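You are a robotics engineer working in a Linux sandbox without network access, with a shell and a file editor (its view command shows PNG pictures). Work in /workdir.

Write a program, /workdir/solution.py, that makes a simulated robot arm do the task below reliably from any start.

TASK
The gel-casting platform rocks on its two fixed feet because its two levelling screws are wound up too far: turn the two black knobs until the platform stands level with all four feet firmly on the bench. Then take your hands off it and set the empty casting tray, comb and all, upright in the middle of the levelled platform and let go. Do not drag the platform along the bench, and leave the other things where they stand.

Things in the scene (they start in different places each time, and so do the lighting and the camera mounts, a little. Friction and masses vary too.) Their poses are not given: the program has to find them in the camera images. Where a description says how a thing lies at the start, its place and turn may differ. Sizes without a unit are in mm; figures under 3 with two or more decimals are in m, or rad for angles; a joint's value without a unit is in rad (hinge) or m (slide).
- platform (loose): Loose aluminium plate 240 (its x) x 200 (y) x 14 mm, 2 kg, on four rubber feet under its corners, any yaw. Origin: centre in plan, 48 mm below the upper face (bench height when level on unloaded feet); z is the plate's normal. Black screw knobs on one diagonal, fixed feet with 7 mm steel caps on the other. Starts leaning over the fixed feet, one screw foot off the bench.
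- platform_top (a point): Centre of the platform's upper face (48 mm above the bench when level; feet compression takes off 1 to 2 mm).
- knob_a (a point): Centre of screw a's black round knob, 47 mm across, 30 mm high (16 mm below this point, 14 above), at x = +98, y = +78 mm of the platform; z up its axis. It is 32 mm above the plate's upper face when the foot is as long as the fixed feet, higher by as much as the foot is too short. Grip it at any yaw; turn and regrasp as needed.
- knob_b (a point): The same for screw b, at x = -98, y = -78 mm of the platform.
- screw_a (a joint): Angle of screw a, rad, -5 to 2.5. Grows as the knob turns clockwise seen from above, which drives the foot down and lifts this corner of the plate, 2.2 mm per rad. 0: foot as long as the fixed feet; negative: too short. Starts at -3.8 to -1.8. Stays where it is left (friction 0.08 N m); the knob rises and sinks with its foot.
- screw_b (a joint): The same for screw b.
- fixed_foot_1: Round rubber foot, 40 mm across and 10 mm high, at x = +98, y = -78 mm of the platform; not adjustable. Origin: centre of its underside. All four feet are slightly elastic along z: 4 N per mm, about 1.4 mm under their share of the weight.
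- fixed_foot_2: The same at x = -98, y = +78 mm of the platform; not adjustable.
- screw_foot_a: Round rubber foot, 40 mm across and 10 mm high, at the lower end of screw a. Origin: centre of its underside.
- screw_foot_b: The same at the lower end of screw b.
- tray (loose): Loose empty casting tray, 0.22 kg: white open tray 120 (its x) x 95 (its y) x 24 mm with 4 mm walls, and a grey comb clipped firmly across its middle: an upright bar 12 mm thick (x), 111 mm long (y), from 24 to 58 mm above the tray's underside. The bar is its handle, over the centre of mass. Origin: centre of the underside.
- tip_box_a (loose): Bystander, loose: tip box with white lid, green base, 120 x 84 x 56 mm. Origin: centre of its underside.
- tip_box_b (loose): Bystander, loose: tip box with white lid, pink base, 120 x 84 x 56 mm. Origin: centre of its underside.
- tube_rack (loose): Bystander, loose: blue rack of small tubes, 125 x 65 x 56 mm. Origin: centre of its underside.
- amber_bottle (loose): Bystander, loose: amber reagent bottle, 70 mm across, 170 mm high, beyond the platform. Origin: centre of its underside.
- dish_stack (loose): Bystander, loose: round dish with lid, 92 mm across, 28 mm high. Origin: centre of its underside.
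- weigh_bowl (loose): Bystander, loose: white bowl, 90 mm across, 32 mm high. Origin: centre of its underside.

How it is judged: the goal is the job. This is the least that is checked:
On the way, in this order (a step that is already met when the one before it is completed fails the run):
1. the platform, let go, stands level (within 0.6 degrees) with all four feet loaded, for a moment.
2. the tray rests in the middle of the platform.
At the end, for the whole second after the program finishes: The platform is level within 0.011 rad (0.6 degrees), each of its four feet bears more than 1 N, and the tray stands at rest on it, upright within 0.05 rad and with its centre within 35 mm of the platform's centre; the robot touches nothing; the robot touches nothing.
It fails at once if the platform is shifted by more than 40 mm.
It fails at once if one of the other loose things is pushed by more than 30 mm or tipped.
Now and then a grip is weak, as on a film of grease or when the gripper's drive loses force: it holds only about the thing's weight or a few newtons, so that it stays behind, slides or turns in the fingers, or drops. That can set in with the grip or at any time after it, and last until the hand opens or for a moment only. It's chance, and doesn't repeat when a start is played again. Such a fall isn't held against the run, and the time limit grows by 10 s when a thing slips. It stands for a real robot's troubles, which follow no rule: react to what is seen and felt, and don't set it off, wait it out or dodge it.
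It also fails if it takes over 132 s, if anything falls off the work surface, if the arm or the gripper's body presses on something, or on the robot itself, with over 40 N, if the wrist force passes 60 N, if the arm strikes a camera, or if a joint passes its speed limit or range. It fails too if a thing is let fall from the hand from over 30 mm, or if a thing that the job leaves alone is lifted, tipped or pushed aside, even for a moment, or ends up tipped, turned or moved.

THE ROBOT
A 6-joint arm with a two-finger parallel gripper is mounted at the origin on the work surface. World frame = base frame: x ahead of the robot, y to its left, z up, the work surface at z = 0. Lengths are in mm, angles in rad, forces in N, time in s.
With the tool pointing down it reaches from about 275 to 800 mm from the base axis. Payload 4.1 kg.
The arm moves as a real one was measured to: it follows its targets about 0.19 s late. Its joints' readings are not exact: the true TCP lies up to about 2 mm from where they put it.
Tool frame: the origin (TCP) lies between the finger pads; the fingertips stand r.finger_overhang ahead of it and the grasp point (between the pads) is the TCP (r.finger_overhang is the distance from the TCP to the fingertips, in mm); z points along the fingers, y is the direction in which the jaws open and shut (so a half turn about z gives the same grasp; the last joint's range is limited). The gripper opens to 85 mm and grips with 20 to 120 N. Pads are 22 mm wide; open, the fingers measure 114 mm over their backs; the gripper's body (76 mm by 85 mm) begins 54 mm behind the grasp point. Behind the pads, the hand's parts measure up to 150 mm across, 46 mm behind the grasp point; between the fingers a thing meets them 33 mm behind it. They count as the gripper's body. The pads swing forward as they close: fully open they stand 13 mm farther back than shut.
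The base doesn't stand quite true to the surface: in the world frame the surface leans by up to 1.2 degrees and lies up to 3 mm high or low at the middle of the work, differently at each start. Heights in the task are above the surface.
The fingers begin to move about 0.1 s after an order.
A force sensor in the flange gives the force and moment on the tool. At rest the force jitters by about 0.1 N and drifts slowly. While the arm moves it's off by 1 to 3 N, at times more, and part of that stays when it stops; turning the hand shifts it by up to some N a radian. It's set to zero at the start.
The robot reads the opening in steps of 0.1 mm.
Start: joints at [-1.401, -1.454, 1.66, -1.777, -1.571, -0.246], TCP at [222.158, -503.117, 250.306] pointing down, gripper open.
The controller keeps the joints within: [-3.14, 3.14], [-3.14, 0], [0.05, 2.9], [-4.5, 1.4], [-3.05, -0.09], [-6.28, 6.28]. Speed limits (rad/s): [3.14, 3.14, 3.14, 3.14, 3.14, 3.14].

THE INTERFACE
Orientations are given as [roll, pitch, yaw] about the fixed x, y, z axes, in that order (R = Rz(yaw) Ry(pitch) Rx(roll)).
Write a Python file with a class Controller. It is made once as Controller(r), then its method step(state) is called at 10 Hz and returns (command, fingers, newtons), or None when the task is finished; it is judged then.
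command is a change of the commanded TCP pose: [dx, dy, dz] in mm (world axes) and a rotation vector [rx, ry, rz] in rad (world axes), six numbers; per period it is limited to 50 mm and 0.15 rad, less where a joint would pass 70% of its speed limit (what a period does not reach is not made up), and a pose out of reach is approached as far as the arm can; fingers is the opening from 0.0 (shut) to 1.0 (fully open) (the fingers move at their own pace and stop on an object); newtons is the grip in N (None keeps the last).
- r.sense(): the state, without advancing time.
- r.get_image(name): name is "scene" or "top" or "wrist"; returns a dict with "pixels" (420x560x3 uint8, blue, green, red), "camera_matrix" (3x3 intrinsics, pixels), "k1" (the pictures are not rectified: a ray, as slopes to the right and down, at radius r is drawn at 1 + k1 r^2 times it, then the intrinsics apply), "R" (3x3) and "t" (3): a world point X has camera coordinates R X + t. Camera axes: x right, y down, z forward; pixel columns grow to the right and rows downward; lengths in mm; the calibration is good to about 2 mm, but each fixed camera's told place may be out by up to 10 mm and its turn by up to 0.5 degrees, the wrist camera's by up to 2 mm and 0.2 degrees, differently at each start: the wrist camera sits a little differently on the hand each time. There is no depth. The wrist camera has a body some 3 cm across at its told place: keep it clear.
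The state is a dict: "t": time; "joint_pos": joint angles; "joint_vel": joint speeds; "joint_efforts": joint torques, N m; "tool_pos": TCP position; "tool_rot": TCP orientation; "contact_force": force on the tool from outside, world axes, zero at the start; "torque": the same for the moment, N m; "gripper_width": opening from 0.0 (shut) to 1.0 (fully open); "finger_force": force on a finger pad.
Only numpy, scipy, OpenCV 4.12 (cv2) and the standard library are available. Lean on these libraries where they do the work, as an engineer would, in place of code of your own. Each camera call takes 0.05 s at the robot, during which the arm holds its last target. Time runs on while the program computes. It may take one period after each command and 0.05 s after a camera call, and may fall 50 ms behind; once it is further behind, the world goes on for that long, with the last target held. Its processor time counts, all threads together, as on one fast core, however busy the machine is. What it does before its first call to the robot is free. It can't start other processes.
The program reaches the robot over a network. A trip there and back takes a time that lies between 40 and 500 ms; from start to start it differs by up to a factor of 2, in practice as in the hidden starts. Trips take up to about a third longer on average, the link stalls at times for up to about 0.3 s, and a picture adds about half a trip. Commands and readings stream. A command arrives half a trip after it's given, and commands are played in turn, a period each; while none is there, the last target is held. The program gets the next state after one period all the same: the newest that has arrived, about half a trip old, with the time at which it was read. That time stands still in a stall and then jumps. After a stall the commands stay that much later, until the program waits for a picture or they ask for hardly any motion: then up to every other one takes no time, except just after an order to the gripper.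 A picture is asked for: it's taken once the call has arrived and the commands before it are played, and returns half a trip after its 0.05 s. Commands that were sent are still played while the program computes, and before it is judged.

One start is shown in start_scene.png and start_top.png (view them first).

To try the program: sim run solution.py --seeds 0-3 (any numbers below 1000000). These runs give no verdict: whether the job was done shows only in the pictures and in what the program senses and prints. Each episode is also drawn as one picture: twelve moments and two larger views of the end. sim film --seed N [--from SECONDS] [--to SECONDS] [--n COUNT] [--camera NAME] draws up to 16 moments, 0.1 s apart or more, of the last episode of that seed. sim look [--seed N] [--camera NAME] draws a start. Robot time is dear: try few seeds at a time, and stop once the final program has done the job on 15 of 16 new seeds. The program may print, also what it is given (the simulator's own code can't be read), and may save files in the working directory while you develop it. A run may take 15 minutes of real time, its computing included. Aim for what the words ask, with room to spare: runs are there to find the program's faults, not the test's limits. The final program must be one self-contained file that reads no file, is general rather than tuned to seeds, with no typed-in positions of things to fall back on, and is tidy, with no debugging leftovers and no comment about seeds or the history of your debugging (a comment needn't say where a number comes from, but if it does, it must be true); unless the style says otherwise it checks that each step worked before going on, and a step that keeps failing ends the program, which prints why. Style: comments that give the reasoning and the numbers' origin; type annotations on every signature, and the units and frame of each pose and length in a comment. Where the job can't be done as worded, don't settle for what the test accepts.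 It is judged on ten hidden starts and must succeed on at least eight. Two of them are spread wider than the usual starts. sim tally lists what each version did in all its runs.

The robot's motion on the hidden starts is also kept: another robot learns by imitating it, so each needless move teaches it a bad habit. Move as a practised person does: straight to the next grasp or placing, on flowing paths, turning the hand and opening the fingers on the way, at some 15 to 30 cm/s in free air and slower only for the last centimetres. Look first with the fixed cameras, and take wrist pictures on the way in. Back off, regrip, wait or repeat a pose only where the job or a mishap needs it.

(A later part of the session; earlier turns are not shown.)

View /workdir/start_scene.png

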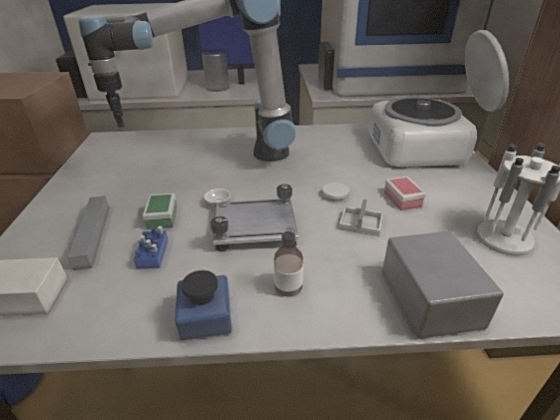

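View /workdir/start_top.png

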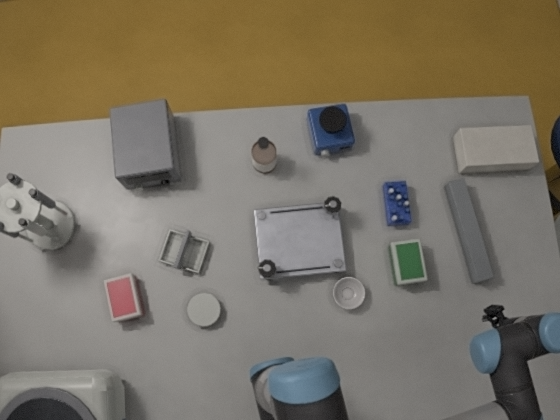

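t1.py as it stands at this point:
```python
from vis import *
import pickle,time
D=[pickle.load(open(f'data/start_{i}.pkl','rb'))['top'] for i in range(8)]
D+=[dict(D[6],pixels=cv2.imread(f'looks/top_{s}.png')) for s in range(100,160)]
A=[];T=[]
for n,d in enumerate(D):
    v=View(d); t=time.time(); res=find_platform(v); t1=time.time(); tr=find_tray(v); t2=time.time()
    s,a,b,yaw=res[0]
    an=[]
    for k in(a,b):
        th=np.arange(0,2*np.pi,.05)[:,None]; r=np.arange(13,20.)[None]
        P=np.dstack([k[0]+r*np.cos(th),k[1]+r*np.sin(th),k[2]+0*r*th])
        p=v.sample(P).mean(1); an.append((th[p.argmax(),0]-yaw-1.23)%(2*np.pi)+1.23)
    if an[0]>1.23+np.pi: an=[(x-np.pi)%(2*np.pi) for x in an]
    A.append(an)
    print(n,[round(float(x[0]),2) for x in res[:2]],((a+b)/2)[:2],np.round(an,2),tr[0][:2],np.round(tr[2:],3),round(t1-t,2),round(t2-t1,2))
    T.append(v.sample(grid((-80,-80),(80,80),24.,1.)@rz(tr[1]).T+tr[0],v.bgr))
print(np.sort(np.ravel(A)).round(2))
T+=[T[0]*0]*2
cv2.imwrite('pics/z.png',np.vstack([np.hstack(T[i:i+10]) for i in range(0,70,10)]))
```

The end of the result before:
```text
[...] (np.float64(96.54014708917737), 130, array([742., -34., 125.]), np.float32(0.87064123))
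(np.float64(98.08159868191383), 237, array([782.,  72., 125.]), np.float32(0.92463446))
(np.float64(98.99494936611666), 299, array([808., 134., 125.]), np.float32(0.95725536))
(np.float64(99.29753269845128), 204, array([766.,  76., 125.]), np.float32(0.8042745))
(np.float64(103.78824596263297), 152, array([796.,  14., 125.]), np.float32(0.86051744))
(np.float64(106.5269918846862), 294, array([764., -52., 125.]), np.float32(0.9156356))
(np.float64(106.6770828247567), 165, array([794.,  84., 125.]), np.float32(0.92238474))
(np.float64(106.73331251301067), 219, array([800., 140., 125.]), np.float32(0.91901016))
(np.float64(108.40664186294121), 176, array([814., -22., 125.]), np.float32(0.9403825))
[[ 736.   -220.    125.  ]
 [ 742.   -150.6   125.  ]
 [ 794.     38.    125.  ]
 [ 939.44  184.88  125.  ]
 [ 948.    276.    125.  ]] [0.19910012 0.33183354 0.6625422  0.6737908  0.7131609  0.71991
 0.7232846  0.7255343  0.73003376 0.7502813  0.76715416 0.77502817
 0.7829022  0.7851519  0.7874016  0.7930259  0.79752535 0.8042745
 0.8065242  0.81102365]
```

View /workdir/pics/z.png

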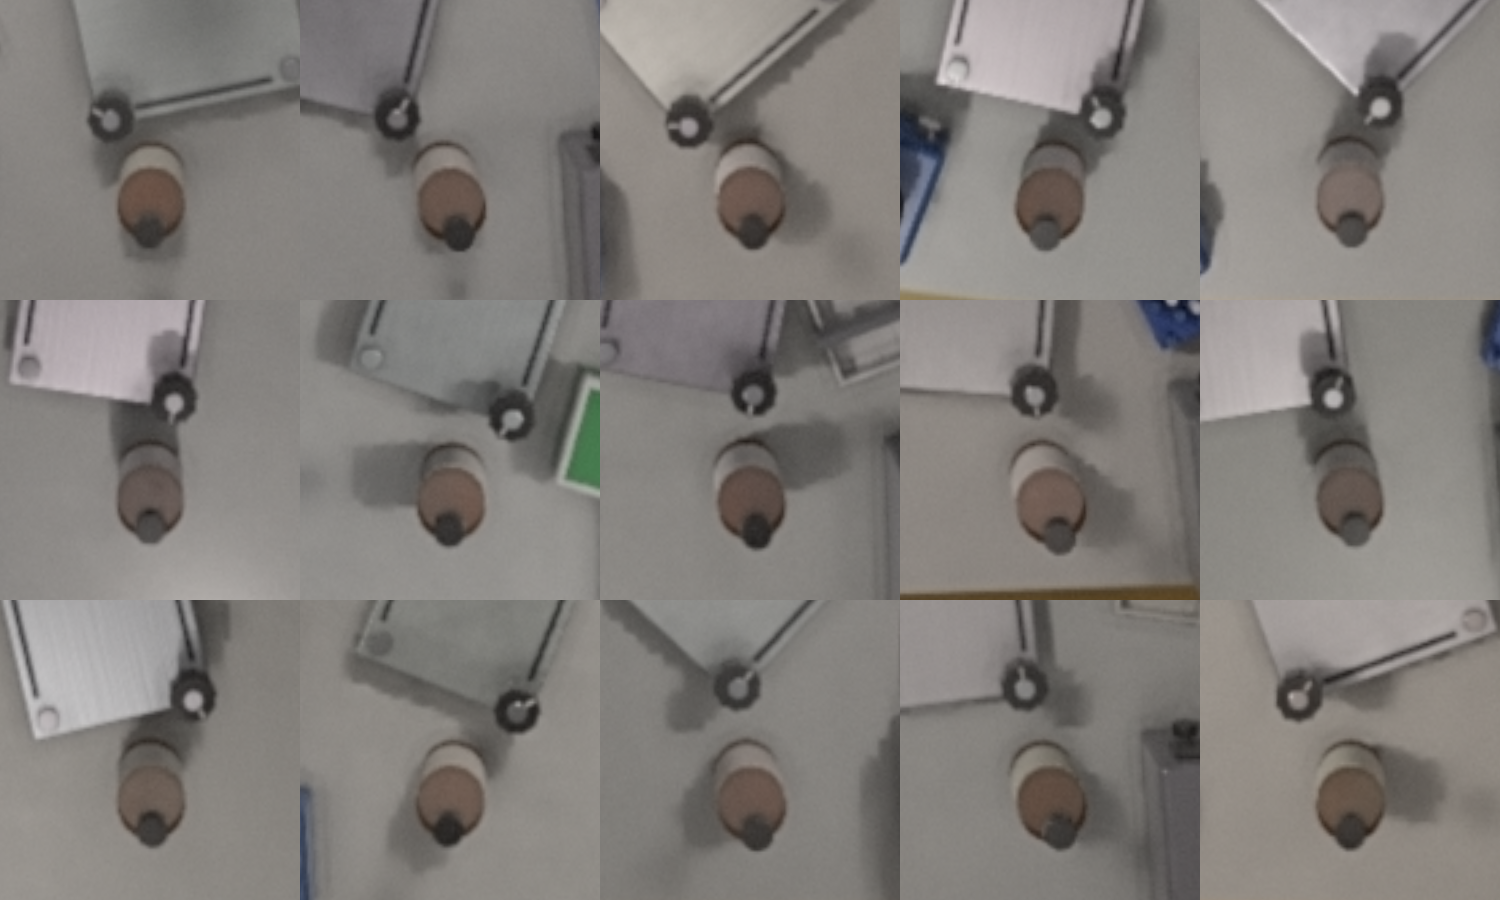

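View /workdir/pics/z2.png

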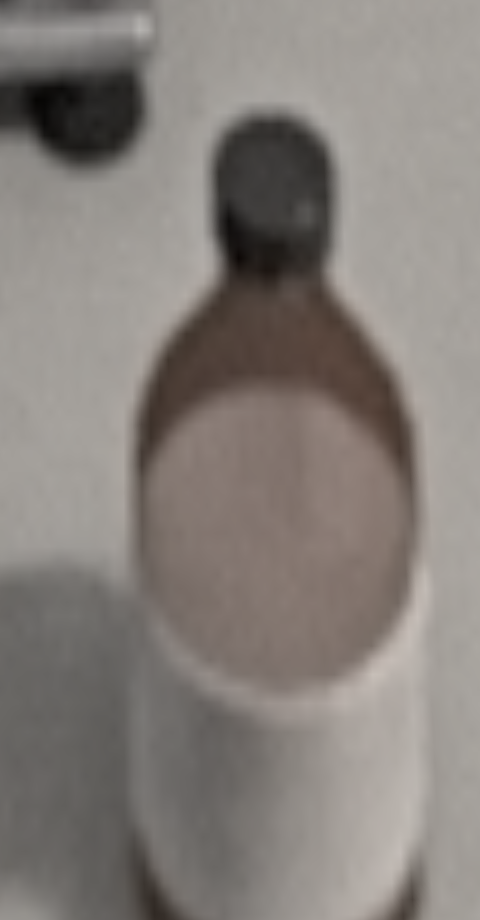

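```bash
cd /workdir; cat > part1.py <<'E'
"""Level the gel-casting platform by its two screws, then stand the casting tray on it.

Each knob carries a white pointer, which lies along the plate's +x when the screw's foot is as
long as the fixed feet. Turning both pointers there makes the plate parallel to the bench on four
equally loaded feet, however the robot's base leans. The top camera finds the things roughly; the
wrist camera measures each on the way in and checks the result of each step.

Lengths are in mm, angles in rad, forces in N, times in s. Points are in the world (base) frame
and bearings run anticlockwise from its x axis, unless a comment names another frame.
"""
from dataclasses import dataclass
from typing import Any, Callable, Generator, Optional, Sequence

import cv2
import numpy as np
from scipy import ndimage
from scipy.optimize import least_squares
from scipy.spatial.transform import Rotation

Array = np.ndarray
Command = tuple[Array, float, float]  # change of TCP pose (mm, rad, world), opening 0..1, grip (N)
Steps = Generator[Command, None, Any]

UP = np.array([0.0, 0.0, 1.0])

# From the task's description.
KNOB_SPAN = 2 * np.hypot(98, 78)     # mm between the knobs
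KNOB_BEARING = np.arctan2(78, 98)    # rad from the plate's x to the knobs' diagonal
KNOB_WIDTH = 47.0                    # mm
KNOB_OVER_PLATE = 32.0               # mm from the plate's face to a knob's centre at screw angle 0
PLATE_HEIGHT = 48.0 - 1.4            # mm above the bench, level on loaded feet
PITCH = 2.2                          # mm per rad
USUAL_TURN = (1.8 + 3.8) / 2         # rad, the middle of what a screw needs
RIM_HALF = (60.0, 47.5)              # mm, half the tray's length and width (tray frame)
RIM_HEIGHT, WALL = 24.0, 4.0         # mm
BAR_HALF, BAR_TOP = (6.0, 55.5), 58.0  # mm, tray frame
FULL_OPENING = 85.0                  # mm
OPEN_TIP = (11.0, 42.5, 19.0 - 13.0)  # mm, tool frame: inner corner of a fully open fingertip
PERIOD = 0.1                         # s

# Measured in calibrated pictures.
CAP_RADIUS = 10.0                    # mm, the steel cap in the middle of a knob
CAP_OVER_KNOB = 19.0                 # mm from the knob's centre up to the cap's face
CAP_PROUD = 5.0                      # mm from the knob's black face up to the cap's face
AMBER_HEIGHT = 85.0                  # mm above the bench: the amber disc a bottle shows from above

LEVEL_CAP_HEIGHT = PLATE_HEIGHT + KNOB_OVER_PLATE + CAP_OVER_KNOB  # mm above the bench
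WORK_CENTRE = np.array([525.0, 0.0, 0.0])  # mm; with WORK_HALF, the bench ahead of the arm
WORK_HALF = (350.0, 600.0)                 # mm in x and y


class Failure(Exception):
    """A step that keeps failing; its text is printed as the program ends."""


def bearing(vector: Array) -> float:
    """Direction (rad) of a world vector in plan."""
    return float(np.arctan2(vector[1], vector[0]))


def nearest(angle: float, to: float, period: float = 2 * np.pi) -> float:
    """The angle (rad), moved by whole periods to lie closest to `to`."""
    return angle + period * round((to - angle) / period)


def about_z(angle: float) -> Array:
    """Rotation matrix of a turn (rad) about z."""
    return Rotation.from_rotvec(angle * UP).as_matrix()


def grid(centre: Array, half: Sequence[float], cell: float, axes: Array = np.eye(3)) -> Array:
    """World points (mm), `cell` apart, in the xy plane of `axes`: rows run along x, columns y."""
    x, y = (np.arange(-h, h + cell / 2, cell) for h in half)
    return centre + x[:, None, None] * axes[:, 0] + y[None, :, None] * axes[:, 1]


def spokes(angles: Array) -> Array:
    """Level unit vectors at these bearings (rad)."""
    return np.stack([np.cos(angles), np.sin(angles), np.zeros_like(angles)], axis=-1)


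# ---------------------------------------------------------------------------------- seeing


class View:
    """A picture with its calibration."""

    def __init__(self, image: dict, mount_error: Array = np.zeros(3)) -> None:
        """`mount_error` (mm, camera frame) corrects the camera's told place."""
        self.colour = image["pixels"]
        self.intrinsics = np.asarray(image["camera_matrix"])
        self.k1 = image["k1"]
        self.R = np.asarray(image["R"])
        self.t = np.asarray(image["t"]) + mount_error
        self.grey = cv2.cvtColor(self.colour, cv2.COLOR_BGR2GRAY).astype(np.float32)
        # Differences of the logarithm don't depend on the lighting; the 10 calms noise in black.
        self.tone = np.log(self.grey + 10)

    def project(self, points: Array) -> Array:
        """Pixels (column, row) of world points (mm)."""
        local = points @ self.R.T + self.t
        slopes = local[..., :2] / local[..., 2:]
        slopes = slopes * (1 + self.k1 * (slopes ** 2).sum(axis=-1, keepdims=True))
        return slopes * np.diag(self.intrinsics)[:2] + self.intrinsics[:2, 2]

    def sample(self, layer: Array, points: Array) -> Array:
        """What a layer of the picture shows at a 2-D array of world points (mm)."""
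        return look_up(layer, self.project(points))


def look_up(layer: Array, pixels: Array) -> Array:
    """Interpolated values at a 2-D array of pixels (column, row)."""
    return cv2.remap(layer, pixels.astype(np.float32), None, cv2.INTER_LINEAR,
                     borderMode=cv2.BORDER_REPLICATE)


def edge(start: Sequence[float], end: Sequence[float], count: int) -> Array:
    """A straight edge as `count` pieces (start, end), in the frame and units of its ends."""
    points = np.linspace(start, end, count + 1)
    return np.stack([points[:-1], points[1:]], axis=1)


def fit_edges(view: View, model: Callable[[Array], Array], spread: Sequence[float],
              reaches: Sequence[float]) -> tuple[Array, float]:
    """Lay a model's edges on the picture's.

    `model(x)` gives edge pieces (world, mm) whose brighter side is on their left as the camera
    sees them. x starts at zero and is expected within `spread`. Each round looks one of `reaches`
    (pixels) to either side. Returns x and the share of pieces that end within a pixel of an edge.
    """
    x, share = np.zeros(len(spread)), 0.0
    for reach in reaches:
        ends = view.project(model(x))
        middle, along = ends.mean(axis=1), ends[:, 1] - ends[:, 0]
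        left = along[:, ::-1] * [1, -1] / np.linalg.norm(along, axis=1, keepdims=True)
        offsets = np.arange(-reach - 1, reach + 1.01, 0.125)
        profiles = look_up(view.grey, middle[:, None] + offsets[:, None] * left[:, None])
        rise = ndimage.gaussian_filter1d(profiles, 5, axis=1, order=1, mode="nearest") / 0.125
        seen = middle + offsets[rise.argmax(axis=1), None] * left
        clear = rise.max(axis=1) > 2.0  # grey levels per pixel; less is noise

        def misfit(trial: Array) -> Array:
            gaps = ((view.project(model(trial)).mean(axis=1) - seen) * left).sum(axis=1)
            return np.r_[gaps * clear, 0.3 * trial / spread]

        x = least_squares(misfit, x, loss="cauchy", f_scale=reach / 5, x_scale=spread,
                          max_nfev=12).x
        share = float(np.mean(clear & (np.abs(misfit(x)[:len(clear)]) < 1.0)))
    return x, share


def find_mount_error(view: View, tcp: Array, axes: Array) -> Array:
    """Correction (mm, camera frame) of the wrist camera's told place, from the open fingertips.

    Uncorrected, its 2 mm would put the grip off the screw's axis, and turning would crank the
    platform along the bench. `tcp` (mm) and `axes` are the tool's pose in the world.
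    """
    x, y, z = OPEN_TIP
    one = np.concatenate([edge((x, y + 5, z), (x, y + 1, z), 8),        # end of the pad
                          edge((x - 3, y, z), (3 - x, y, z), 10),       # tip of its face
                          edge((-x, y, z - 3), (-x, y, z - 15), 8)])    # far side of its face
    outline = np.concatenate([one, one[:, ::-1] * [1, -1, 1]])[:, ::-1] @ axes.T + tcp
    outline = outline[:, ::-1]
    shift, share = fit_edges(view, lambda d: outline + d, [2.0] * 3, (8, 4, 2))
    return view.R @ shift if share > 0.6 and np.linalg.norm(shift) < 5 else np.zeros(3)


def ring_mean(plan: Array, cell: float, inner: float, outer: float) -> Array:
    """Mean of a plan view (`cell` mm per sample) between two radii (mm) around each sample."""
    n = int(outer / cell)
    radius = cell * np.hypot(*np.mgrid[-n:n + 1, -n:n + 1])
    ring = ((radius >= inner) & (radius < outer)).astype(np.float32)
    return cv2.filter2D(plan, -1, ring / ring.sum())


def knob_likeness(view: View, points: Array, cell: float) -> Array:
    """How much each grid point looks like a black ring between a bright cap and a bright ground."""
    plan = view.sample(view.tone, points)
    black = ring_mean(plan, cell, 13, 21)
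    ground, cap = ring_mean(plan, cell, 27, 33) - black, ring_mean(plan, cell, 0, 8) - black
    return np.minimum(ground, 2 * cap) + 0.5 * np.minimum(cap, 2 * ground)


def peaks(score: Array, apart: int, count: int) -> list[tuple[int, int]]:
    """Indices of the `count` highest local maxima, best first."""
    found = np.argwhere(score == ndimage.maximum_filter(score, apart))
    return [tuple(i) for i in found[np.argsort(-score[tuple(found.T)])[:count]]]


def find_knobs(view: View) -> Optional[list[Array]]:
    """Both knobs' caps (world, mm) from the top camera: the best pair at the right distance."""
    points = grid(WORK_CENTRE + LEVEL_CAP_HEIGHT * UP, WORK_HALF, 2.0)
    score = knob_likeness(view, points, 2.0)
    best = [i for i in peaks(score, 15, 15) if score[i] > 0.2]
    for n, i in enumerate(best):
        for j in best[:n]:
            if abs(np.linalg.norm(points[i] - points[j]) - KNOB_SPAN) < 16:
                return [points[i], points[j]]
    return None


def read_pointer(view: View, cap: Array) -> tuple[float, float]:
    """Bearing (rad) and contrast of the white line on the knob whose cap is at `cap` (mm)."""
    angles = np.radians(np.arange(360.0))
    points = cap - CAP_PROUD * UP + spokes(angles)[:, None] * np.arange(14.0, 20.0)[:, None]
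    around = ndimage.gaussian_filter1d(view.sample(view.tone, points).mean(axis=1), 5, mode="wrap")
    # A line, unlike glare, is darker on both sides; this one is some 12 degrees wide.
    line = around - np.maximum(np.roll(around, 25), np.roll(around, -25))
    return float(angles[line.argmax()]), float(line.max())


def measure_knob(view: View, guess: Array) -> Optional[tuple[Array, float]]:
    """Centre of the cap's face (world, mm) and the pointer's bearing (rad), from close by.

    The cap's apparent size gives its distance. The search covers the top camera's error: 10 mm
    and 0.5 degrees at 1.5 m.
    """
    points = grid(guess, (70, 70), 1.0)
    corners = CAP_RADIUS * spokes(np.linspace(0, 2 * np.pi, 91))
    outline = np.stack([corners[:-1], corners[1:]], axis=1)
    for i in peaks(knob_likeness(view, points, 1.0)[25:-25, 25:-25], 15, 3):
        rough = points[25:-25, 25:-25][i]
        shift, share = fit_edges(view, lambda d: outline + rough + d, [20.0] * 3, (7, 3, 2))
        pointer, contrast = read_pointer(view, rough + shift)
        if share > 0.65 and contrast > 0.1 and abs(shift[2]) < 25:
            return rough + shift, pointer
    return None


def find_bottle(view: View) -> Optional[Array]:
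    """A point (world, mm) on the bottle's axis: an amber disc with grey bench around it."""
    points = grid(WORK_CENTRE + [100, 0, AMBER_HEIGHT], WORK_HALF, 4.0)
    blue, green, red = cv2.split(view.sample(cv2.blur(view.colour, (3, 3)), points) + np.float32(5))
    # The pink tip box is redder than this, and has as much blue as green.
    amber = ((red > 1.1 * green) & (red < 1.7 * green) & (green > 1.03 * blue)
             & (green < 1.5 * blue)).astype(np.float32)
    score = ring_mean(amber, 4.0, 0, 32) - 2 * ring_mean(amber, 4.0, 42, 58)
    i = peaks(score, 9, 1)[0]
    return points[i] if score[i] > 0.25 else None


@dataclass
class Tray:
    """The tray's pose in the world."""
    origin: Array  # mm, centre of the underside
    axes: Array    # columns: the tray's x, y, z

    def lean(self) -> float:
        """Angle (rad) from upright."""
        return float(np.arccos(np.clip(self.axes[2, 2], -1, 1)))


def search_tray(view: View, centre: Array, half: Sequence[float],
                axes: Array = np.eye(3)) -> tuple[float, Tray]:
    """Score (0..1) and pose of the best tray with its rim in the xy plane of `axes`.

    The plane passes through `centre` (world, mm) and is searched `half` (mm) to either side.
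    The rim shows as four thin bright lines. So do the tip boxes' lids, but those enclose colour.
    """
    cell = 2.5
    points = grid(centre, half, cell, axes)
    pixels = view.project(points)
    plan = look_up(cv2.GaussianBlur(view.tone, (0, 0), 0.5), pixels)
    vivid = cv2.cvtColor(look_up(view.colour, pixels), cv2.COLOR_BGR2HSV)[..., 1] > 90
    plain = (cv2.blur(vivid.astype(np.float32), (25, 25)) < 0.15).astype(np.uint8)
    long, short = (round((h - WALL / 2) / cell) for h in RIM_HALF)
    middle = (np.array(plan.shape[::-1]) - 1) / 2
    best = (-1.0, Tray(centre, axes))
    for degrees in range(0, 90, 3):
        turn = cv2.getRotationMatrix2D(tuple(middle), -degrees, 1.0)
        size = (np.abs(turn[:, :2]) @ plan.shape[::-1]).astype(int)
        turn[:, 2] += size / 2 - middle
        turned = cv2.warpAffine(plan, turn, size, borderMode=cv2.BORDER_REPLICATE)
        allowed = cv2.warpAffine(plain, turn, size, flags=cv2.INTER_NEAREST)
        lines = []
        for axis, window in enumerate([(2 * short - 1, 1), (1, 2 * short - 1)]):
            ridge = turned - np.maximum(np.roll(turned, 2, axis), np.roll(turned, -2, axis))
            lines.append(cv2.blur(np.clip(ridge / 0.06, 0, 1), window))  # 6 % brighter is a line
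        for quarter, (rows, columns) in enumerate([(long, short), (short, long)]):
            sides = [np.roll(lines[0], rows, 0), np.roll(lines[0], -rows, 0),
                     np.roll(lines[1], columns, 1), np.roll(lines[1], -columns, 1)]
            _, score, _, at = cv2.minMaxLoc(sum(sides) / 4, allowed)
            if score > best[0]:
                column, row = cv2.invertAffineTransform(turn) @ [*at, 1]
                origin = points[0, 0] + axes @ [row * cell, column * cell, -RIM_HEIGHT]
                best = (score, Tray(origin, axes @ about_z(np.radians(degrees + 90 * quarter))))
    return best


def tray_outline() -> Array:
    """Edge pieces (tray frame, mm) of the rim's and the bar's upper faces, bright side left."""
    pieces = []
    for inset, sense in ((0.0, 1), (WALL, -1)):
        x, y, z = RIM_HALF[0] - inset, RIM_HALF[1] - inset, RIM_HEIGHT
        for start, end, count in (((14, -y, z), (x - 4, -y, z), 7), ((x, 4 - y, z), (x, y - 4, z), 14),
                                  ((x - 4, y, z), (14, y, z), 7)):
            pieces.append(edge(start, end, count)[:, ::sense])
    x, y = BAR_HALF
    pieces += [edge((x, y, BAR_TOP), (x, -y, BAR_TOP), 14),
               edge((1 - x, y, BAR_TOP), (x - 1, y, BAR_TOP), 4)]
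    half = np.concatenate(pieces)
    return np.concatenate([half, half * [-1, -1, 1]])


def measure_tray(view: View, guess: Tray, lean_spread: float) -> tuple[float, Tray]:
    """Share of the outline found, and the refined pose; the lean may be off by `lean_spread` rad."""
    outline = tray_outline() @ guess.axes.T

    def placed(x: Array) -> Array:
        return outline @ Rotation.from_rotvec(x[3:]).as_matrix().T + guess.origin + x[:3]

    x, share = fit_edges(view, placed, [10, 10, 10, lean_spread, lean_spread, 0.1], (6, 3, 2))
    return share, Tray(guess.origin + x[:3], Rotation.from_rotvec(x[3:]).as_matrix() @ guess.axes)
E
cat > t4.py <<'E'
from part1 import *
import pickle,time,glob
cv2.setNumThreads(1)
A=[pickle.load(open(f'data/start_{i}.pkl','rb')) for i in range(8)]
import part1
fe=fit_edges
def spy(*a):
    r=fe(*a); print('   fit',r[0].round(2),round(r[1],2)); return r
part1.fit_edges=spy
def me(im,st): return find_mount_error(View(im),st['tool_pos'],Rotation.from_euler('xyz',st['tool_rot']).as_matrix())
for d in A: print(me(d['wrist'],d['st']))
part1.fit_edges=fe
for f in sorted(glob.glob('data/p1_*')):
    I,log,a,b,tr=pickle.load(open(f,'rb')); m=me(I[1][1],I[1][2]); print(m)
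    for i in range(2,8):
        t=time.time(); print(measure_knob(View(I[i][1],m),a if i<7 else b),time.time()-t)
    for i in(8,9):
        t=time.time();v=View(I[i][1],m); s,g=search_tray(v,tr[0]+24*UP,(110,110)); q,T=measure_tray(v,g,.003); print(s,g.origin,q,T.origin,T.lean(),bearing(T.axes[:,0]),time.time()-t)
S=list(range(8))+list(range(100,300))
D=[d['top'] for d in A]; D+=[dict(D[6],pixels=cv2.imread(f'looks/top_{s}.png')) for s in S[8:]]
O=[];B=[];K=[];t=time.time()
for s,d in zip(S,D):
    v=View(d); sc,T=search_tray(v,WORK_CENTRE+24*UP,WORK_HALF); O.append((sc,s,v.sample(v.colour,grid(T.origin+24*UP,(79,79),2.,T.axes))))
    b=find_bottle(v); k=find_knobs(v)
    if b is None: print('nobottle',s); b=np.zeros(3)
    B.append(v.sample(v.colour,grid(b,(59,59),3.)))
    K.append(v.sample(v.colour,grid((k[0]+k[1])/2,(157,157),8.,about_z(bearing(k[0]-k[1])-KNOB_BEARING))))
print((time.time()-t)/len(S))
O.sort(key=lambda o:o[0]); print([(round(o[0],2),o[1]) for o in O[:30]])
mm=lambda L:np.vstack([np.hstack(L[i:i+16]) for i in range(0,208,16)])
cv2.imwrite('pics/z.png',np.vstack([mm([o[2] for o in O]),np.hstack([mm(B),mm(K)])]))
E
OMP_NUM_THREADS=1 python3 t4.py
```

View /workdir/pics/z.png

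```text
   fit [ 0.14 -3.97  7.01] 0.35
[0. 0. 0.]
   fit [ 1.44 -2.63  8.58] 0.4
[0. 0. 0.]
   fit [ 0.32 -3.47  6.6 ] 0.33
[0. 0. 0.]
   fit [ 1.07 -5.59 10.4 ] 0.17
[0. 0. 0.]
   fit [ 0.61 -4.19  5.84] 0.23
[0. 0. 0.]
   fit [-1.33 -0.91  5.06] 0.29
[0. 0. 0.]
   fit [ 0.65 -0.82  3.29] 0.48
[0. 0. 0.]
   fit [ 1.09 -5.99 13.69] 0.35
[0. 0. 0.]
[0. 0. 0.]
(array([ 623.69927552, -114.4792223 ,  102.63398701]), 4.76474885794452) 0.01777935028076172
(array([ 623.78232298, -114.43814842,  102.65320315]), 4.76474885794452) 0.016445159912109375
(array([ 623.60548555, -114.40821708,  102.39096631]), 4.76474885794452) 0.016005516052246094
(array([ 623.13529056, -112.37745896,  103.63356486]), 4.852015320544236) 0.017269372940063477
(array([ 623.11948489, -112.35620834,  103.73431999]), 4.852015320544236) 0.016002416610717773
(array([470.20957809,  84.70467092, 107.20401703]), 3.368485456349056) 0.01428985595703125
0.664292573928833 [531.90053305 262.45105788   0.        ] 0.9662162162162162 [531.58767174 260.89765391   3.77351023] 0.010674405393291246 2.007300018722928 0.031606197357177734
0.5972206592559814 [531.90053305 262.45105788   0.        ] 0.9594594594594594 [531.46934227 260.97456884   3.95576606] 0.009338966976778718 2.0076522390130145 0.030012130737304688
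[0. 0. 0.]
(array([485.51713767, -95.91618669, 100.46099112]), 2.6878070480712677) 0.01628708839416504
(array([485.38050111, -95.90635147,  99.93576061]), 2.705260340591211) 0.017222166061401367
(array([485.11118745, -95.82432451,  99.49494698]), 2.705260340591211) 0.017414331436157227
(array([485.58462418, -95.15609628, 100.42014457]), 2.670353755551324) 0.015197992324829102
(array([485.64690397, -95.14651545, 100.34226889]), 2.670353755551324) 0.016525745391845703
(array([638.25047513, 100.61877295, 103.06744035]), 3.01941960595019) 0.014378786087036133
0.8907273411750793 [589.73492152 288.38369145   0.        ] 0.9324324324324325 [588.92542968 289.85925372  -1.09653491] 0.008384190784225774 2.719090594958512 0.03054332733154297
0.8729326128959656 [589.73492152 288.38369145   0.        ] 0.9324324324324325 [588.8587323  289.89560549  -1.11011866] 0.010555174323455272 2.718193438124318 0.028913021087646484
nobottle 281
nobottle 284
0.1522404860991698
[(0.3, 254), (0.3, 196), (0.34, 132), (0.34, 163), (0.34, 105), (0.35, 278), (0.35, 143), (0.36, 126), (0.37, 1), (0.38, 101), (0.38, 192), (0.39, 195), (0.39, 3), (0.39, 285), (0.4, 122), (0.4, 129), (0.41, 170), (0.41, 244), (0.41, 228), (0.42, 267), (0.42, 120), (0.42, 242), (0.43, 236), (0.43, 171), (0.44, 2), (0.44, 296), (0.44, 131), (0.44, 233), (0.45, 187), (0.45, 199)]
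```

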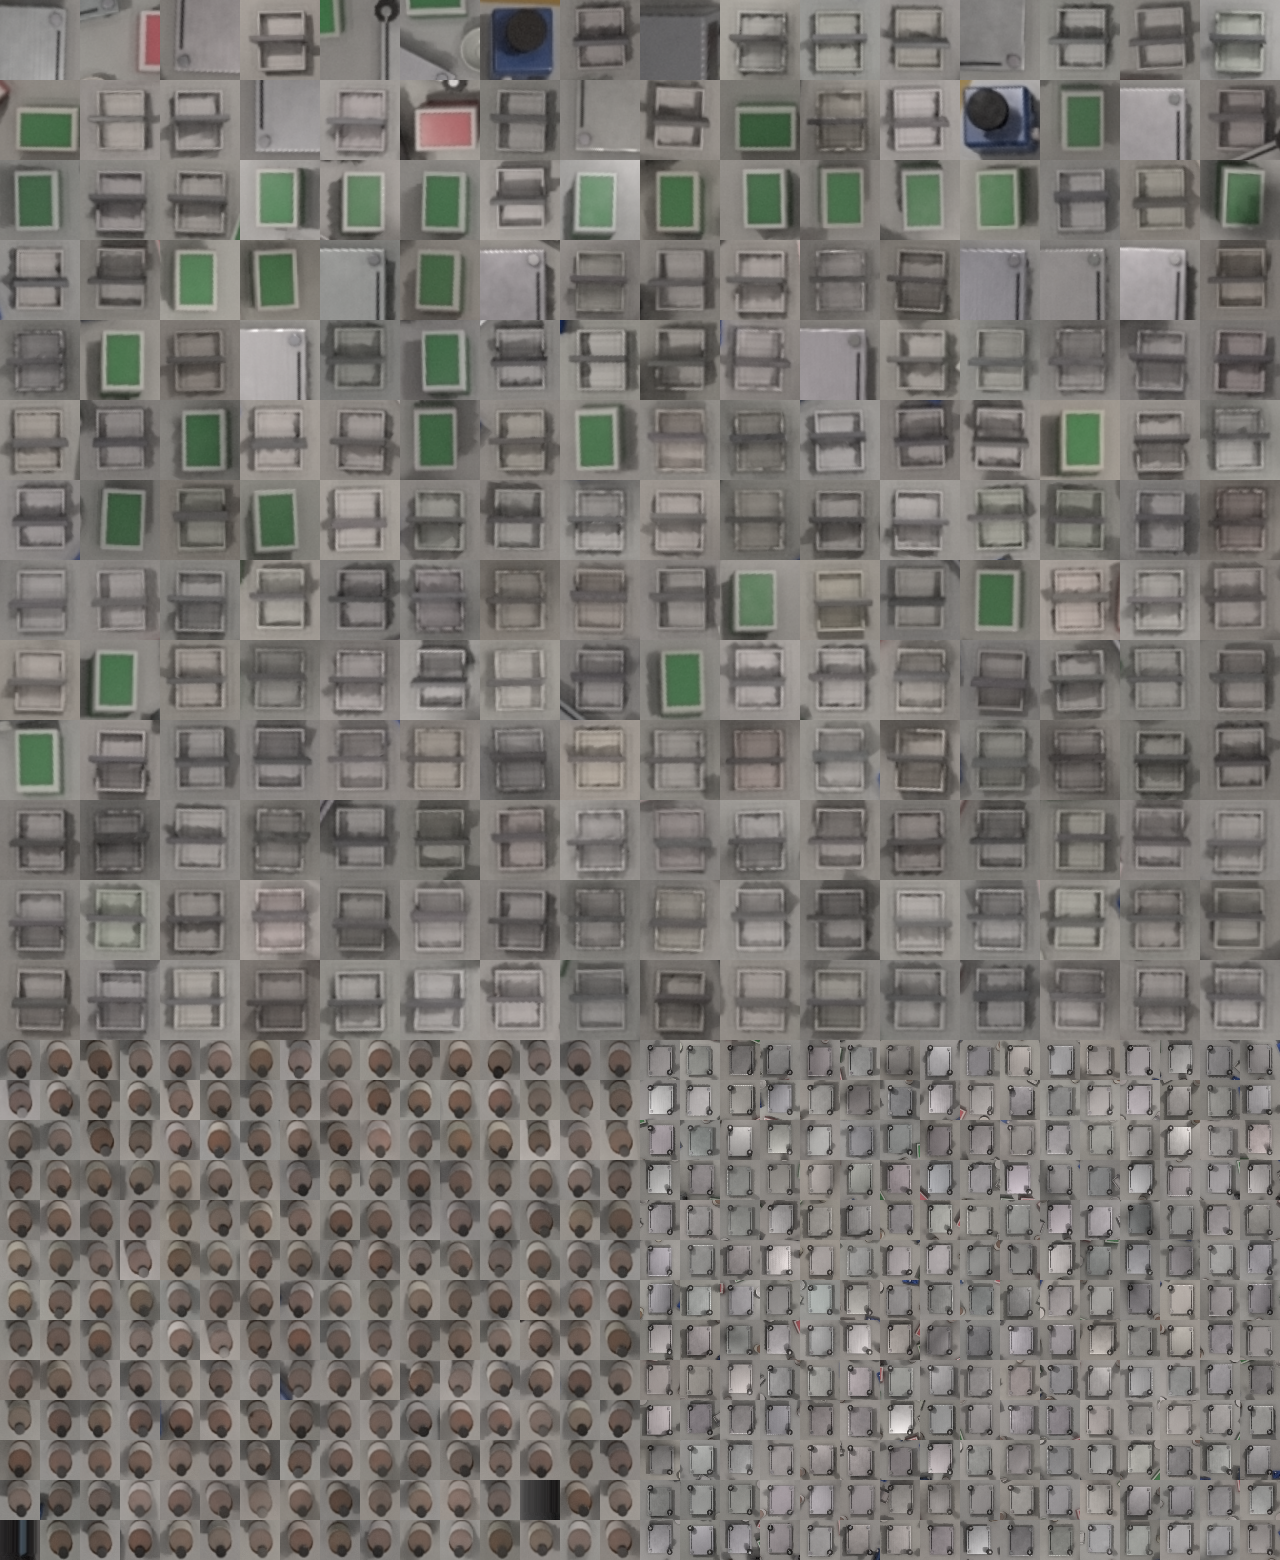

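```bash
cd /workdir; python3 - <<'E'
s=open('part1.py').read()
a=s.index('def search_tray'); b=s.index('def tray_outline')
s=s[:a]+'''def search_tray(view: View, centre: Array, half: Sequence[float],
                axes: Array = np.eye(3)) -> tuple[float, Tray]:
    """Score (0..1) and pose of the best tray with its rim in the xy plane of `axes`.

    The plane passes through `centre` (world, mm) and is searched `half` (mm) to either side.
    The tray shows as four thin bright lines with a dark bar across. The tip boxes' lids have much
    the same outline, but enclose colour.
    """
    cell = 2.5
    points = grid(centre, half, cell, axes)
    rim_plan = view.sample(cv2.GaussianBlur(view.tone, (0, 0), 0.5), points)
    bar_plan = cv2.blur(view.sample(view.tone, points + 0.75 * (BAR_TOP - RIM_HEIGHT) * axes[:, 2]),
                        (3, 3))
    vivid = cv2.cvtColor(view.sample(view.colour, points), cv2.COLOR_BGR2HSV)[..., 1] > 60
    plain = (cv2.blur(vivid.astype(np.float32), (25, 25)) < 0.3).astype(np.float32)
    long, short = (round((h - WALL / 2) / cell) for h in RIM_HALF)
    middle = (np.array(plain.shape[::-1]) - 1) / 2
    best = (-1.0, Tray(centre, axes))
    for degrees in range(0, 90, 3):
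        turn = cv2.getRotationMatrix2D(tuple(middle), -degrees, 1.0)
        size = (np.abs(turn[:, :2]) @ plain.shape[::-1]).astype(int)
        turn[:, 2] += size / 2 - middle
        rim, bar, allowed = (cv2.warpAffine(p, turn, size) for p in (rim_plan, bar_plan, plain))
        lines, bars = [], []
        for axis, window in enumerate([(2 * short - 1, 1), (1, 2 * short - 1)]):
            bright = rim - (np.roll(rim, 2, axis) + np.roll(rim, -2, axis)) / 2
            dark = (np.roll(bar, 5, axis) + np.roll(bar, -5, axis)) / 2 - bar
            # Contrast counts only up to 15 %, so that one harsh edge can't stand in for the rest.
            lines.append(cv2.blur(np.clip(bright / 0.15, -1, 1), window))
            bars.append(cv2.blur(np.clip(dark / 0.15, -1, 1), window))
        for quarter, (rows, columns) in enumerate([(long, short), (short, long)]):
            parts = np.array([np.roll(lines[0], rows, 0), np.roll(lines[0], -rows, 0),
                              np.roll(lines[1], columns, 1), np.roll(lines[1], -columns, 1),
                              bars[quarter]])
            _, score, _, at = cv2.minMaxLoc((parts.mean(axis=0) + parts.min(axis=0)) / 2 * allowed)
            if score > best[0]:
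                column, row = cv2.invertAffineTransform(turn) @ [*at, 1]
                origin = points[0, 0] + axes @ [row * cell, column * cell, -RIM_HEIGHT]
                best = (score, Tray(origin, axes @ about_z(np.radians(degrees + 90 * quarter))))
    return best


'''+s[b:]
s=s.replace("    outline = outline[:, ::-1]\n","")
open('part1.py','w').write(s)
t=open('t4.py').read()
t=t.replace("    b=find_bottle(v)","    d2=dict(d,pixels=d['pixels'].copy()); cv2.circle(d2['pixels'],tuple(v.project(T.origin+24*UP).astype(int).tolist()),14,(0,200,0),-1); SEC.append((search_tray(View(d2),WORK_CENTRE+24*UP,WORK_HALF)[0],sc))\n    b=find_bottle(v)").replace("O=[];","SEC=[];O=[];")
t+='''
print(sorted([(round(b-a,2),round(a,2)) for a,b in SEC])[:20])
d=A[4]; v=View(d['wrist']); R=Rotation.from_euler('xyz',d['st']['tool_rot']).as_matrix(); im=cv2.resize(v.colour,None,fx=5,fy=5,interpolation=cv2.INTER_CUBIC)
for sg in(1,-1):
    P=np.array([[11,48.5,6],[11,42.5,6],[-11,42.5,6],[-11,42.5,-15]])*[1,sg,1]@R.T+d['st']['tool_pos']
    cv2.polylines(im,[(v.project(P)*5+2).astype(np.int32)],False,(0,0,255))
cv2.imwrite('pics/z2.png',im[1200:1700,500:2100])
'''
open('t4.py','w').write(t)
E
OMP_NUM_THREADS=1 python3 t4.py
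```

View /workdir/pics/z.png

View /workdir/pics/z2.png

```text
   fit [-1.99  1.35  2.37] 0.69
[ 1.27092273  2.62047455 -1.70669658]
   fit [-0.12  1.92  1.92] 0.69
[-0.66288612  2.26998313 -1.33992328]
   fit [-1.89  1.9   1.34] 0.69
[ 0.96337794  2.77982975 -0.58455387]
   fit [-1.    0.51  2.53] 0.69
[ 0.71125148  1.54884222 -2.18643311]
   fit [-0.89  0.24  0.18] 0.69
[ 0.71832694  0.60426521 -0.0084405 ]
   fit [-0.89 -0.78  0.76] 0.69
[ 1.13162325 -0.12997898 -0.82965603]
   fit [-1.62  0.45  3.17] 0.69
[ 1.29567529  1.911431   -2.73929969]
   fit [-0.55  0.88  2.17] 0.69
[ 0.14424591  1.59873994 -1.78758932]
[ 1.27637698  1.90355389 -2.69995892]
(array([ 624.79555159, -113.22495485,   99.55676708]), 4.76474885794452) 0.017261743545532227
(array([ 624.86306629, -113.16156434,   99.56254201]), 4.76474885794452) 0.015653610229492188
(array([ 624.66984636, -113.12822192,   99.25709798]), 4.76474885794452) 0.01640462875366211
(array([ 622.28164748, -113.81577225,  100.5469032 ]), 4.852015320544236) 0.015315055847167969
(array([ 622.21423962, -113.77242558,  100.67368421]), 4.852015320544236) 0.016165971755981445
(array([470.8546534 ,  83.15965239, 104.10304091]), 3.368485456349056) 0.01803421974182129
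0.801513671875 [530.63351102 259.15035263   0.        ] 0.9662162162162162 [531.21998115 259.26647892   0.6607211 ] 0.011339287227946504 2.007344804328606 0.042279720306396484
0.8043668270111084 [530.63351102 259.15035263   0.        ] 0.9594594594594594 [531.06583325 259.35699359   0.80813885] 0.008701443255981958 2.0075668052866904 0.03703761100769043
[0.72277094 0.60668022 0.03771412]
(array([486.13695335, -95.21139849, 100.37278874]), 2.6878070480712677) 0.014138460159301758
(array([485.95695506, -95.17712565,  99.76568936]), 2.705260340591211) 0.0160214900970459
(array([485.71196892, -95.10229439,  99.38154895]), 2.705260340591211) 0.015647172927856445
(array([485.09768325, -95.97025403, 100.33246173]), 2.670353755551324) 0.015601873397827148
(array([485.15869819, -95.95197879, 100.21918913]), 2.670353755551324) 0.015713214874267578
(array([638.58801223,  99.72716365, 103.06487714]), 3.01941960595019) 0.015395402908325195
0.8047701716423035 [589.73492152 288.38369145   0.        ] 0.9324324324324325 [589.32907061 289.01443358  -1.22181692] 0.008307846254625714 2.7190968499564367 0.03531289100646973
0.8146829605102539 [589.73492152 288.38369145   0.        ] 0.9324324324324325 [589.26015717 289.04468925  -1.22793605] 0.010741908473487763 2.7182322307147677 0.03608274459838867
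nobottle 281
nobottle 284
0.5423970027611806
[(0.27, 102), (0.28, 171), (0.33, 287), (0.33, 265), (0.34, 142), (0.35, 226), (0.35, 120), (0.35, 199), (0.35, 168), (0.35, 260), (0.36, 196), (0.36, 147), (0.37, 125), (0.38, 269), (0.4, 202), (0.41, 121), (0.41, 126), (0.41, 276), (0.41, 270), (0.41, 143), (0.41, 200), (0.41, 150), (0.42, 173), (0.42, 274), (0.43, 208), (0.43, 244), (0.43, 160), (0.43, 252), (0.43, 117), (0.44, 197)]
[(0.0, 0.26), (0.04, 0.24), (0.04, 0.29), (0.04, 0.3), (0.05, 0.3), (0.05, 0.3), (0.05, 0.31), (0.07, 0.28), (0.08, 0.27), (0.08, 0.3), (0.09, 0.26), (0.1, 0.23), (0.1, 0.27), (0.1, 0.38), (0.11, 0.26), (0.11, 0.33), (0.12, 0.29), (0.12, 0.35), (0.13, 0.28), (0.14, 0.26)]
```

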